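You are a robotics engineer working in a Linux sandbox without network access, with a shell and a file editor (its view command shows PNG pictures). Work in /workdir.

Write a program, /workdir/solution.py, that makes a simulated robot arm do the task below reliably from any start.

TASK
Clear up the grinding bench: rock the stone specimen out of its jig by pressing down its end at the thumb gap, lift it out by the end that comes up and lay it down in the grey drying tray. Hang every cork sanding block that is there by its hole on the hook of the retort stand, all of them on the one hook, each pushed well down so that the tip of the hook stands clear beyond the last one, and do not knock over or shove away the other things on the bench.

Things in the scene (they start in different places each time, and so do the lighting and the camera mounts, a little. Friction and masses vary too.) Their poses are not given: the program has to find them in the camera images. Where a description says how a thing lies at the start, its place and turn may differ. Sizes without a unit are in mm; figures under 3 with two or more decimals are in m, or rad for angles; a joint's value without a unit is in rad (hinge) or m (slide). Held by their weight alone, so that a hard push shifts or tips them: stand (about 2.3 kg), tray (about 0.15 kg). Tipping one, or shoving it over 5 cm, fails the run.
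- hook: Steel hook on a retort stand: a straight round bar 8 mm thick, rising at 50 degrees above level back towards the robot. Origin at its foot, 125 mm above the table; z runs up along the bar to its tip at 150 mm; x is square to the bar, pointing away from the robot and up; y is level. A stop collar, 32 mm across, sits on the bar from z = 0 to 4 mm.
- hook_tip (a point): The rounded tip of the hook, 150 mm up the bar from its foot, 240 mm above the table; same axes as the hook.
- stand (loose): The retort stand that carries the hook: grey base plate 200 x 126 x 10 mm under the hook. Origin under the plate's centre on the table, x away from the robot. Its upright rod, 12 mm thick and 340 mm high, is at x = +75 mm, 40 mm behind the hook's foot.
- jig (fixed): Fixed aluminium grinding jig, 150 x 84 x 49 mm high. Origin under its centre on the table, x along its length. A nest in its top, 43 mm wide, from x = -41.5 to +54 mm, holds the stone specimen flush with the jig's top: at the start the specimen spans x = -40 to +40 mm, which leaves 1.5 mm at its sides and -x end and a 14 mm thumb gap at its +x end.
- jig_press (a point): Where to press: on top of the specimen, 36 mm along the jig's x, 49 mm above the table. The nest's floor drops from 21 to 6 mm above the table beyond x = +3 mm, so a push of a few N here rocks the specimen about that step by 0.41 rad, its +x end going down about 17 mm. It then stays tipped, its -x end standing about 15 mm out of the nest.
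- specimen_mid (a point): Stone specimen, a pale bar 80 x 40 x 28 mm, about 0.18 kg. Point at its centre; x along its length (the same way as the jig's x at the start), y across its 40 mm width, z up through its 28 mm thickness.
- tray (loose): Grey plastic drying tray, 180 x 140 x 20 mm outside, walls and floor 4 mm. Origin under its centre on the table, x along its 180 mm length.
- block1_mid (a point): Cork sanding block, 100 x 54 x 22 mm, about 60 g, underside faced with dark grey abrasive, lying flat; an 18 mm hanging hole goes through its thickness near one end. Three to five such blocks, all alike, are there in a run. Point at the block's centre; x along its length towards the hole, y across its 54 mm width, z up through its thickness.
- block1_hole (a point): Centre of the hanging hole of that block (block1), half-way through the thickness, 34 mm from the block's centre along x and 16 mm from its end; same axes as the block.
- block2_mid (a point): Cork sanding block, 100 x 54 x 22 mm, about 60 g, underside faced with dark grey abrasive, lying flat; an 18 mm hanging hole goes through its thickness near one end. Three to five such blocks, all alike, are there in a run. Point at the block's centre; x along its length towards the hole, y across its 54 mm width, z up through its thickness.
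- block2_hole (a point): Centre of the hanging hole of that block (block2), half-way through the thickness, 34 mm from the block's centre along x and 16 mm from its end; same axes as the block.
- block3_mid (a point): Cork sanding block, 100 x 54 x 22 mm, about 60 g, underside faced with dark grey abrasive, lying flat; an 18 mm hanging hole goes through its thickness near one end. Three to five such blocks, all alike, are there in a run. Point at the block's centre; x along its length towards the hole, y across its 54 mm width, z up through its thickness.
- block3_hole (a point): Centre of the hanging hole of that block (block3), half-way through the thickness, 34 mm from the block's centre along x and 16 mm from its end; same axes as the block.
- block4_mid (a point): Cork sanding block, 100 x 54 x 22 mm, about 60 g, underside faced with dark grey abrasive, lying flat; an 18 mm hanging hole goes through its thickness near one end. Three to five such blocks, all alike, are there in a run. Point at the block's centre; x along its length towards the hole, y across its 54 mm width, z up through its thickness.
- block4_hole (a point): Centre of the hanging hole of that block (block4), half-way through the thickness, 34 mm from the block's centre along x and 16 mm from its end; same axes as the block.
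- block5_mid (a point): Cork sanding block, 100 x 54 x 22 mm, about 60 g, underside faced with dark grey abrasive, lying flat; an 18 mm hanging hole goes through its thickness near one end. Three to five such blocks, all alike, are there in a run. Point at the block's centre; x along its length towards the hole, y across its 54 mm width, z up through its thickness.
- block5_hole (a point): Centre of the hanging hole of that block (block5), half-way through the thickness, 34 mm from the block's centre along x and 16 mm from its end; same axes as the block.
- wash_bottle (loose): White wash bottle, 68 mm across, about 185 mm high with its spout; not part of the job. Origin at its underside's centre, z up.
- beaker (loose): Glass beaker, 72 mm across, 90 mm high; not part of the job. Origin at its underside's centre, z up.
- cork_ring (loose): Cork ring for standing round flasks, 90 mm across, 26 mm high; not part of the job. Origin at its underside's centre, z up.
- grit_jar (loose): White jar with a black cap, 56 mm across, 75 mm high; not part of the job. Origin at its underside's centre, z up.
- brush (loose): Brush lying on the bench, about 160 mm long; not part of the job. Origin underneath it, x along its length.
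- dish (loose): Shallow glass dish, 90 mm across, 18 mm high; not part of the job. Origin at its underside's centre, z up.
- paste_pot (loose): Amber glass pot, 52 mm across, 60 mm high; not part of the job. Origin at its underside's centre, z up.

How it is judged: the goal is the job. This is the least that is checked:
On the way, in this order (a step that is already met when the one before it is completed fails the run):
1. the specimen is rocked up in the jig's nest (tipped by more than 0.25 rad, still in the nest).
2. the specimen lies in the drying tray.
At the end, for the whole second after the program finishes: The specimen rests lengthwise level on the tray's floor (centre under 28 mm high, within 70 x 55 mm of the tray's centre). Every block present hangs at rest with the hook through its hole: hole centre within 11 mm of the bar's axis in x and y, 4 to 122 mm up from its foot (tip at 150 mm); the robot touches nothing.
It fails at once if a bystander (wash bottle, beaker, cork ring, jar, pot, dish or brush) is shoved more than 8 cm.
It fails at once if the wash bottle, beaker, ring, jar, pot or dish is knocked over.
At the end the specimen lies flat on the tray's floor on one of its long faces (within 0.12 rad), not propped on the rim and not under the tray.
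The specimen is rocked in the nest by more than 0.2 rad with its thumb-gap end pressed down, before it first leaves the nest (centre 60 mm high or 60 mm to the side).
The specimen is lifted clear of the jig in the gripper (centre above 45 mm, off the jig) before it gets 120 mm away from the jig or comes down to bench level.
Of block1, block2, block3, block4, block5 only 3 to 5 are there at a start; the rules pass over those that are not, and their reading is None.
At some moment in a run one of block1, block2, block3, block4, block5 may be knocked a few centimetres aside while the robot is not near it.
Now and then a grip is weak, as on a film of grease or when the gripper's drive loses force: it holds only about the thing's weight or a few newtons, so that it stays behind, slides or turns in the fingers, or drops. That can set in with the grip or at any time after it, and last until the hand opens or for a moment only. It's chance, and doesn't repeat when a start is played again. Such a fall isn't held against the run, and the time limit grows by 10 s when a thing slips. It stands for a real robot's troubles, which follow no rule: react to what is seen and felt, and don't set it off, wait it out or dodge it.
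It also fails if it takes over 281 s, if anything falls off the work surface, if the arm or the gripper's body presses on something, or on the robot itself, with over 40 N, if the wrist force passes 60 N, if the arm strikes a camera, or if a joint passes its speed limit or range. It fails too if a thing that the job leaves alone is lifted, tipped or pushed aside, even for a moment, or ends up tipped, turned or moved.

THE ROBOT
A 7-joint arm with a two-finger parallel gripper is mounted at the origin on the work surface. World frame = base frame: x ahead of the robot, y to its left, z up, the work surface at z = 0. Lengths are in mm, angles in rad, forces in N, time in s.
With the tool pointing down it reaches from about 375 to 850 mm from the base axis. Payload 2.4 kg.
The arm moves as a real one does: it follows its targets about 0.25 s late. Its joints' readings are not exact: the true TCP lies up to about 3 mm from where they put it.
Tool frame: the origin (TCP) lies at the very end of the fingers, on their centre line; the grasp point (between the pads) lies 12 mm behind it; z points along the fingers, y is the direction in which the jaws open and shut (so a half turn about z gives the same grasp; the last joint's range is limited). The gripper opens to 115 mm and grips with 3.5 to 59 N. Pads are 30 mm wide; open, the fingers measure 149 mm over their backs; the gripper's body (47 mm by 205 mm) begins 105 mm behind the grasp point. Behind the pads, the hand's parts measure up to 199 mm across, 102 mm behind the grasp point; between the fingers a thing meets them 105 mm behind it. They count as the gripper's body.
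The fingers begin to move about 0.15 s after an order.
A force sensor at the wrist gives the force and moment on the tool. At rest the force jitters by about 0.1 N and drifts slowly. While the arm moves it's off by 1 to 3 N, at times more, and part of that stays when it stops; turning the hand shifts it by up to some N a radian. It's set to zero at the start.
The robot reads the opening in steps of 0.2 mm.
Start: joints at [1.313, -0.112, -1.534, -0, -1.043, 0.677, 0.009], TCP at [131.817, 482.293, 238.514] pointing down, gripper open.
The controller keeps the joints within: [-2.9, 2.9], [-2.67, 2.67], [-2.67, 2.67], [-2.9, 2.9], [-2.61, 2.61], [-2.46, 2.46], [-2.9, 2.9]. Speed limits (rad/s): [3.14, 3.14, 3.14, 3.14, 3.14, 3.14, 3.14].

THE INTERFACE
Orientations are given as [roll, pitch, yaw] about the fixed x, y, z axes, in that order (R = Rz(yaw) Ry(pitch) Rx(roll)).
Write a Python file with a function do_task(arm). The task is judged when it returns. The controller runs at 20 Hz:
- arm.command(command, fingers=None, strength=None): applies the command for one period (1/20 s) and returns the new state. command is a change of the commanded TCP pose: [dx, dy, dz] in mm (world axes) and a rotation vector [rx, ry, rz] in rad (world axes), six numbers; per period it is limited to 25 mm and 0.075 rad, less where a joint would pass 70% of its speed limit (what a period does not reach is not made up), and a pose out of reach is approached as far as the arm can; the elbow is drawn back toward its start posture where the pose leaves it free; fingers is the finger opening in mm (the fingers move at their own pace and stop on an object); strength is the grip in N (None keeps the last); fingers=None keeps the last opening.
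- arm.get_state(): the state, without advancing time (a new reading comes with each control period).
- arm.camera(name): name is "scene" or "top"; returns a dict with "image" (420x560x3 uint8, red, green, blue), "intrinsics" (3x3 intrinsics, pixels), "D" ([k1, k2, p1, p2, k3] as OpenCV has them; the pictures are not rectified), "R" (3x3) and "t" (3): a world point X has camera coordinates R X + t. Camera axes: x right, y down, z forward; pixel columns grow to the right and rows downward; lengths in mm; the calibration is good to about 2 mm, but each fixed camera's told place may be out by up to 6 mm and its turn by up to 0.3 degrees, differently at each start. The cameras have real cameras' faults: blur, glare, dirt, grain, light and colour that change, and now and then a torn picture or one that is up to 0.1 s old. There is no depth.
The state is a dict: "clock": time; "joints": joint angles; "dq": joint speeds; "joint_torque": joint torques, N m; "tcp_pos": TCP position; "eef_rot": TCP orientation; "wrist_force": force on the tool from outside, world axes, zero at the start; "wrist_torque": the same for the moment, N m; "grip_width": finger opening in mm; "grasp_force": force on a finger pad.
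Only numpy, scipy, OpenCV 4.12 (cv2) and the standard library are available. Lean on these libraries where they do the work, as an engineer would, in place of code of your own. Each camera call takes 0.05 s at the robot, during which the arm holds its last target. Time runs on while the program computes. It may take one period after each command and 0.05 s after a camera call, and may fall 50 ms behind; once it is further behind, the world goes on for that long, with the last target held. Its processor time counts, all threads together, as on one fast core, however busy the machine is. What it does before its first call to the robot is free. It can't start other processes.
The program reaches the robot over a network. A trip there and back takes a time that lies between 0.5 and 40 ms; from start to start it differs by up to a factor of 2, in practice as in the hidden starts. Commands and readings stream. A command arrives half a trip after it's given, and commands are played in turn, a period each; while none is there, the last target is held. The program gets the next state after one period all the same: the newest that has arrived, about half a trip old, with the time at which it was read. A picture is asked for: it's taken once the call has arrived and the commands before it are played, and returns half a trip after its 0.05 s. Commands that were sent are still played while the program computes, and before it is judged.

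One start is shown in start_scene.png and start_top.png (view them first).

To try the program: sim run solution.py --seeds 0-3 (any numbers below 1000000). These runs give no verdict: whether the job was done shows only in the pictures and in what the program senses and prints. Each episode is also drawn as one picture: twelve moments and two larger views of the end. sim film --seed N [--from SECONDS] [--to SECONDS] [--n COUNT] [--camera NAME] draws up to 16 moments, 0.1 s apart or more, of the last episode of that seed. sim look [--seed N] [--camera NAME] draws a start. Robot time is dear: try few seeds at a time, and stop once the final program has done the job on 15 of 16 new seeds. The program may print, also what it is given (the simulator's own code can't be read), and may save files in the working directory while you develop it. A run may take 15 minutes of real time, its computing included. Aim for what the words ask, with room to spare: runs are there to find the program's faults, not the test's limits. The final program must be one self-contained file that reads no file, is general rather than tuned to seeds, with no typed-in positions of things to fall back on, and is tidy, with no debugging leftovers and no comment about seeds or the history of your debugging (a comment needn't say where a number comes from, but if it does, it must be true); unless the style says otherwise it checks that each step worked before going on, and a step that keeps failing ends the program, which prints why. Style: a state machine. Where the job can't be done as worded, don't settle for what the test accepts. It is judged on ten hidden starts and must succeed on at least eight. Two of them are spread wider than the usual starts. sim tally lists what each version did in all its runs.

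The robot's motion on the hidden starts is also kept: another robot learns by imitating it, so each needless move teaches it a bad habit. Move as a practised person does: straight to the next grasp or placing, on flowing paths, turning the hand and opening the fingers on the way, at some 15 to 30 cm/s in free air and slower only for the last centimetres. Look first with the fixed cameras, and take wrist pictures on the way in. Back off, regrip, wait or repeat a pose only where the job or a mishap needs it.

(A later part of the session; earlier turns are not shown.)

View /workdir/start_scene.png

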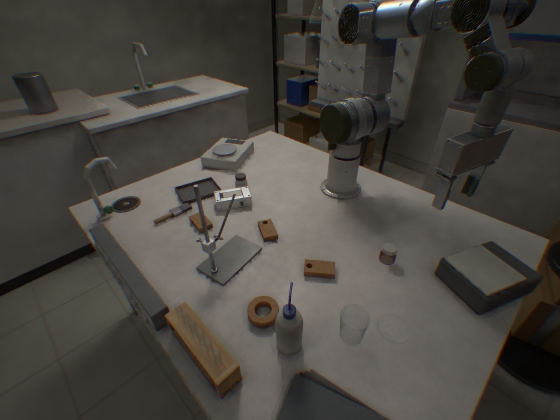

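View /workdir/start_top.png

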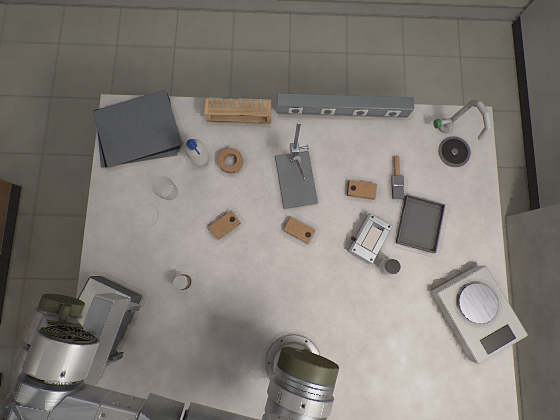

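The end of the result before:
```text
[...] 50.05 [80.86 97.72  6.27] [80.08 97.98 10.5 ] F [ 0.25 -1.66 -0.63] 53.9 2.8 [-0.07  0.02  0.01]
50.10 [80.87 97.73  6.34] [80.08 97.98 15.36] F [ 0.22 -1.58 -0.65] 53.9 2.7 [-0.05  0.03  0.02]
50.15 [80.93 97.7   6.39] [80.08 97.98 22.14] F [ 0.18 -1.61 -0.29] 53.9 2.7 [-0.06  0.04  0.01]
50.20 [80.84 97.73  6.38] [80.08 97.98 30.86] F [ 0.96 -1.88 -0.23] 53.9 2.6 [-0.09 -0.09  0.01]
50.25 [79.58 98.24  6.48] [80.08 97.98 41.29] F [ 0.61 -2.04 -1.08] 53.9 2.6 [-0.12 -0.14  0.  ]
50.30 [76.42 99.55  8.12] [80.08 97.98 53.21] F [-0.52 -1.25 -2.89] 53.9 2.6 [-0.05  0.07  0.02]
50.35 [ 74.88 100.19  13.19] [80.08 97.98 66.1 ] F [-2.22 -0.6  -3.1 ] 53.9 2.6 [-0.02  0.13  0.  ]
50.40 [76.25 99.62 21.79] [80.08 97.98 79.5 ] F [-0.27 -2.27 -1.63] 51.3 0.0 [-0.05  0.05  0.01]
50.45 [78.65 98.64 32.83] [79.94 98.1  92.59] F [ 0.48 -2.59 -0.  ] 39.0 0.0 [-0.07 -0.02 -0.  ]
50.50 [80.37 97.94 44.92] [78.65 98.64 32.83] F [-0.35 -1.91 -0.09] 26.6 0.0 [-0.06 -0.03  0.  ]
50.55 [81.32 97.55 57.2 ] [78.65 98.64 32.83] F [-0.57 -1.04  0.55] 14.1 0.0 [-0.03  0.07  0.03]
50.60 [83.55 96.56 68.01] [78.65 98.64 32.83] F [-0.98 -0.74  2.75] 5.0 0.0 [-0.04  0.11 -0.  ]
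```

```bash
cd /workdir; cat dev.py | sed '/^LOG, SHOTS/,$d' > collect.py; cat >> collect.py <<'E'
LOG, SHOTS, FITS = [], [], []
def do_task(arm):
    import pickle
    job=Job(arm); r=job.robot; job.survey(); b=job.bench; first=list(b.blocks)
    rng=np.random.default_rng(int(r.cameras['top'].told_centre[0]*100)); shots=[]
    park=Frame(START_TCP,turn(z=1.304)@DOWN)
    def look(tag):
        r.follow(job.route([(park,FREE_SPEED)],r.width,b.obstacles())); r.settle(); n=len(SHOTS); r.pictures(3); shots.append((tag,SHOTS[n:],[(x.p,x.R) for x in b.blocks],b.hung))
    try:
        s=job.pick_block
        while b.hung<1: s=s()
        k=0
        while b.blocks:
            job.pick_block(); k+=1
            spot=[(330,120),(330,-60),(250,330),(250,-250)][k-1]
            t=Frame((*spot,rng.uniform(130,200)),turn(z=np.arctan2(spot[1],spot[0])+rng.uniform(-1.5,1.5))@turn(x=rng.uniform(-.4,.4)*(k==2))@DOWN)
            r.follow(job.route([(t.moved([40,0,0]),FREE_SPEED)],54,b.obstacles()))
            r.strength=3.5
            for i in range(30):
                r.fingers=53.5+i*.05; r.wait(1)
            r.release(70); job.load=None; job.way_out=[(r.aim.moved(UP*20),200)]; look('block')
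        job.rock_specimen(); job.lift_specimen()
        t=Frame((*(b.jig.p[:2]*.55+b.tray.p[:2]*.45),150),r.aim.R)
        r.follow(job.route([(t,FREE_SPEED)],40,b.obstacles(jig=False)));r.release(60);job.load=None;job.way_out=[];look('specimen')
    except Failure as e: print(e)
    name='runs/c%d.pkl'%(r.cameras['top'].told_centre[0]*10);print(name)
    pickle.dump(dict(shots=shots,first=SHOTS[:2],blocks=[(x.p,x.R) for x in first],cams=[(c.P,c.centre) for c in r.cameras.values()],fr={k:(getattr(b,k).p,getattr(b,k).R) for k in('stand','jig','tray')}),open(name,'wb'))
E
sim run collect.py --seeds 9,11,14,20 | grep -E "^seed|runs/|press|drop|miss|stopp|Err"
```

```text
seed 9: ran (64.18 s, 0.6 s of it while the program computed)
       press 0.42 True [34.9 -0.4 37.7]
    runs/c2988.pkl
seed 11: ran (43.29 s, 0.56 s of it while the program computed)
    missed
    runs/c2954.pkl
seed 14: ran (38.87 s, 0.62 s of it while the program computed)
    pick stopped
    runs/c3196.pkl
seed 20: ran (63.29 s, 0.63 s of it while the program computed)
       press 0.42 True [37.1 -0.4 38. ]
    runs/c3208.pkl
seed 9 drawn, picture: /workdir/pics/film_59_9.png
seed 11 drawn, picture: /workdir/pics/film_59_11.png
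seed 14 drawn, picture: /workdir/pics/film_59_14.png
seed 20 drawn, picture: /workdir/pics/film_59_20.png
```

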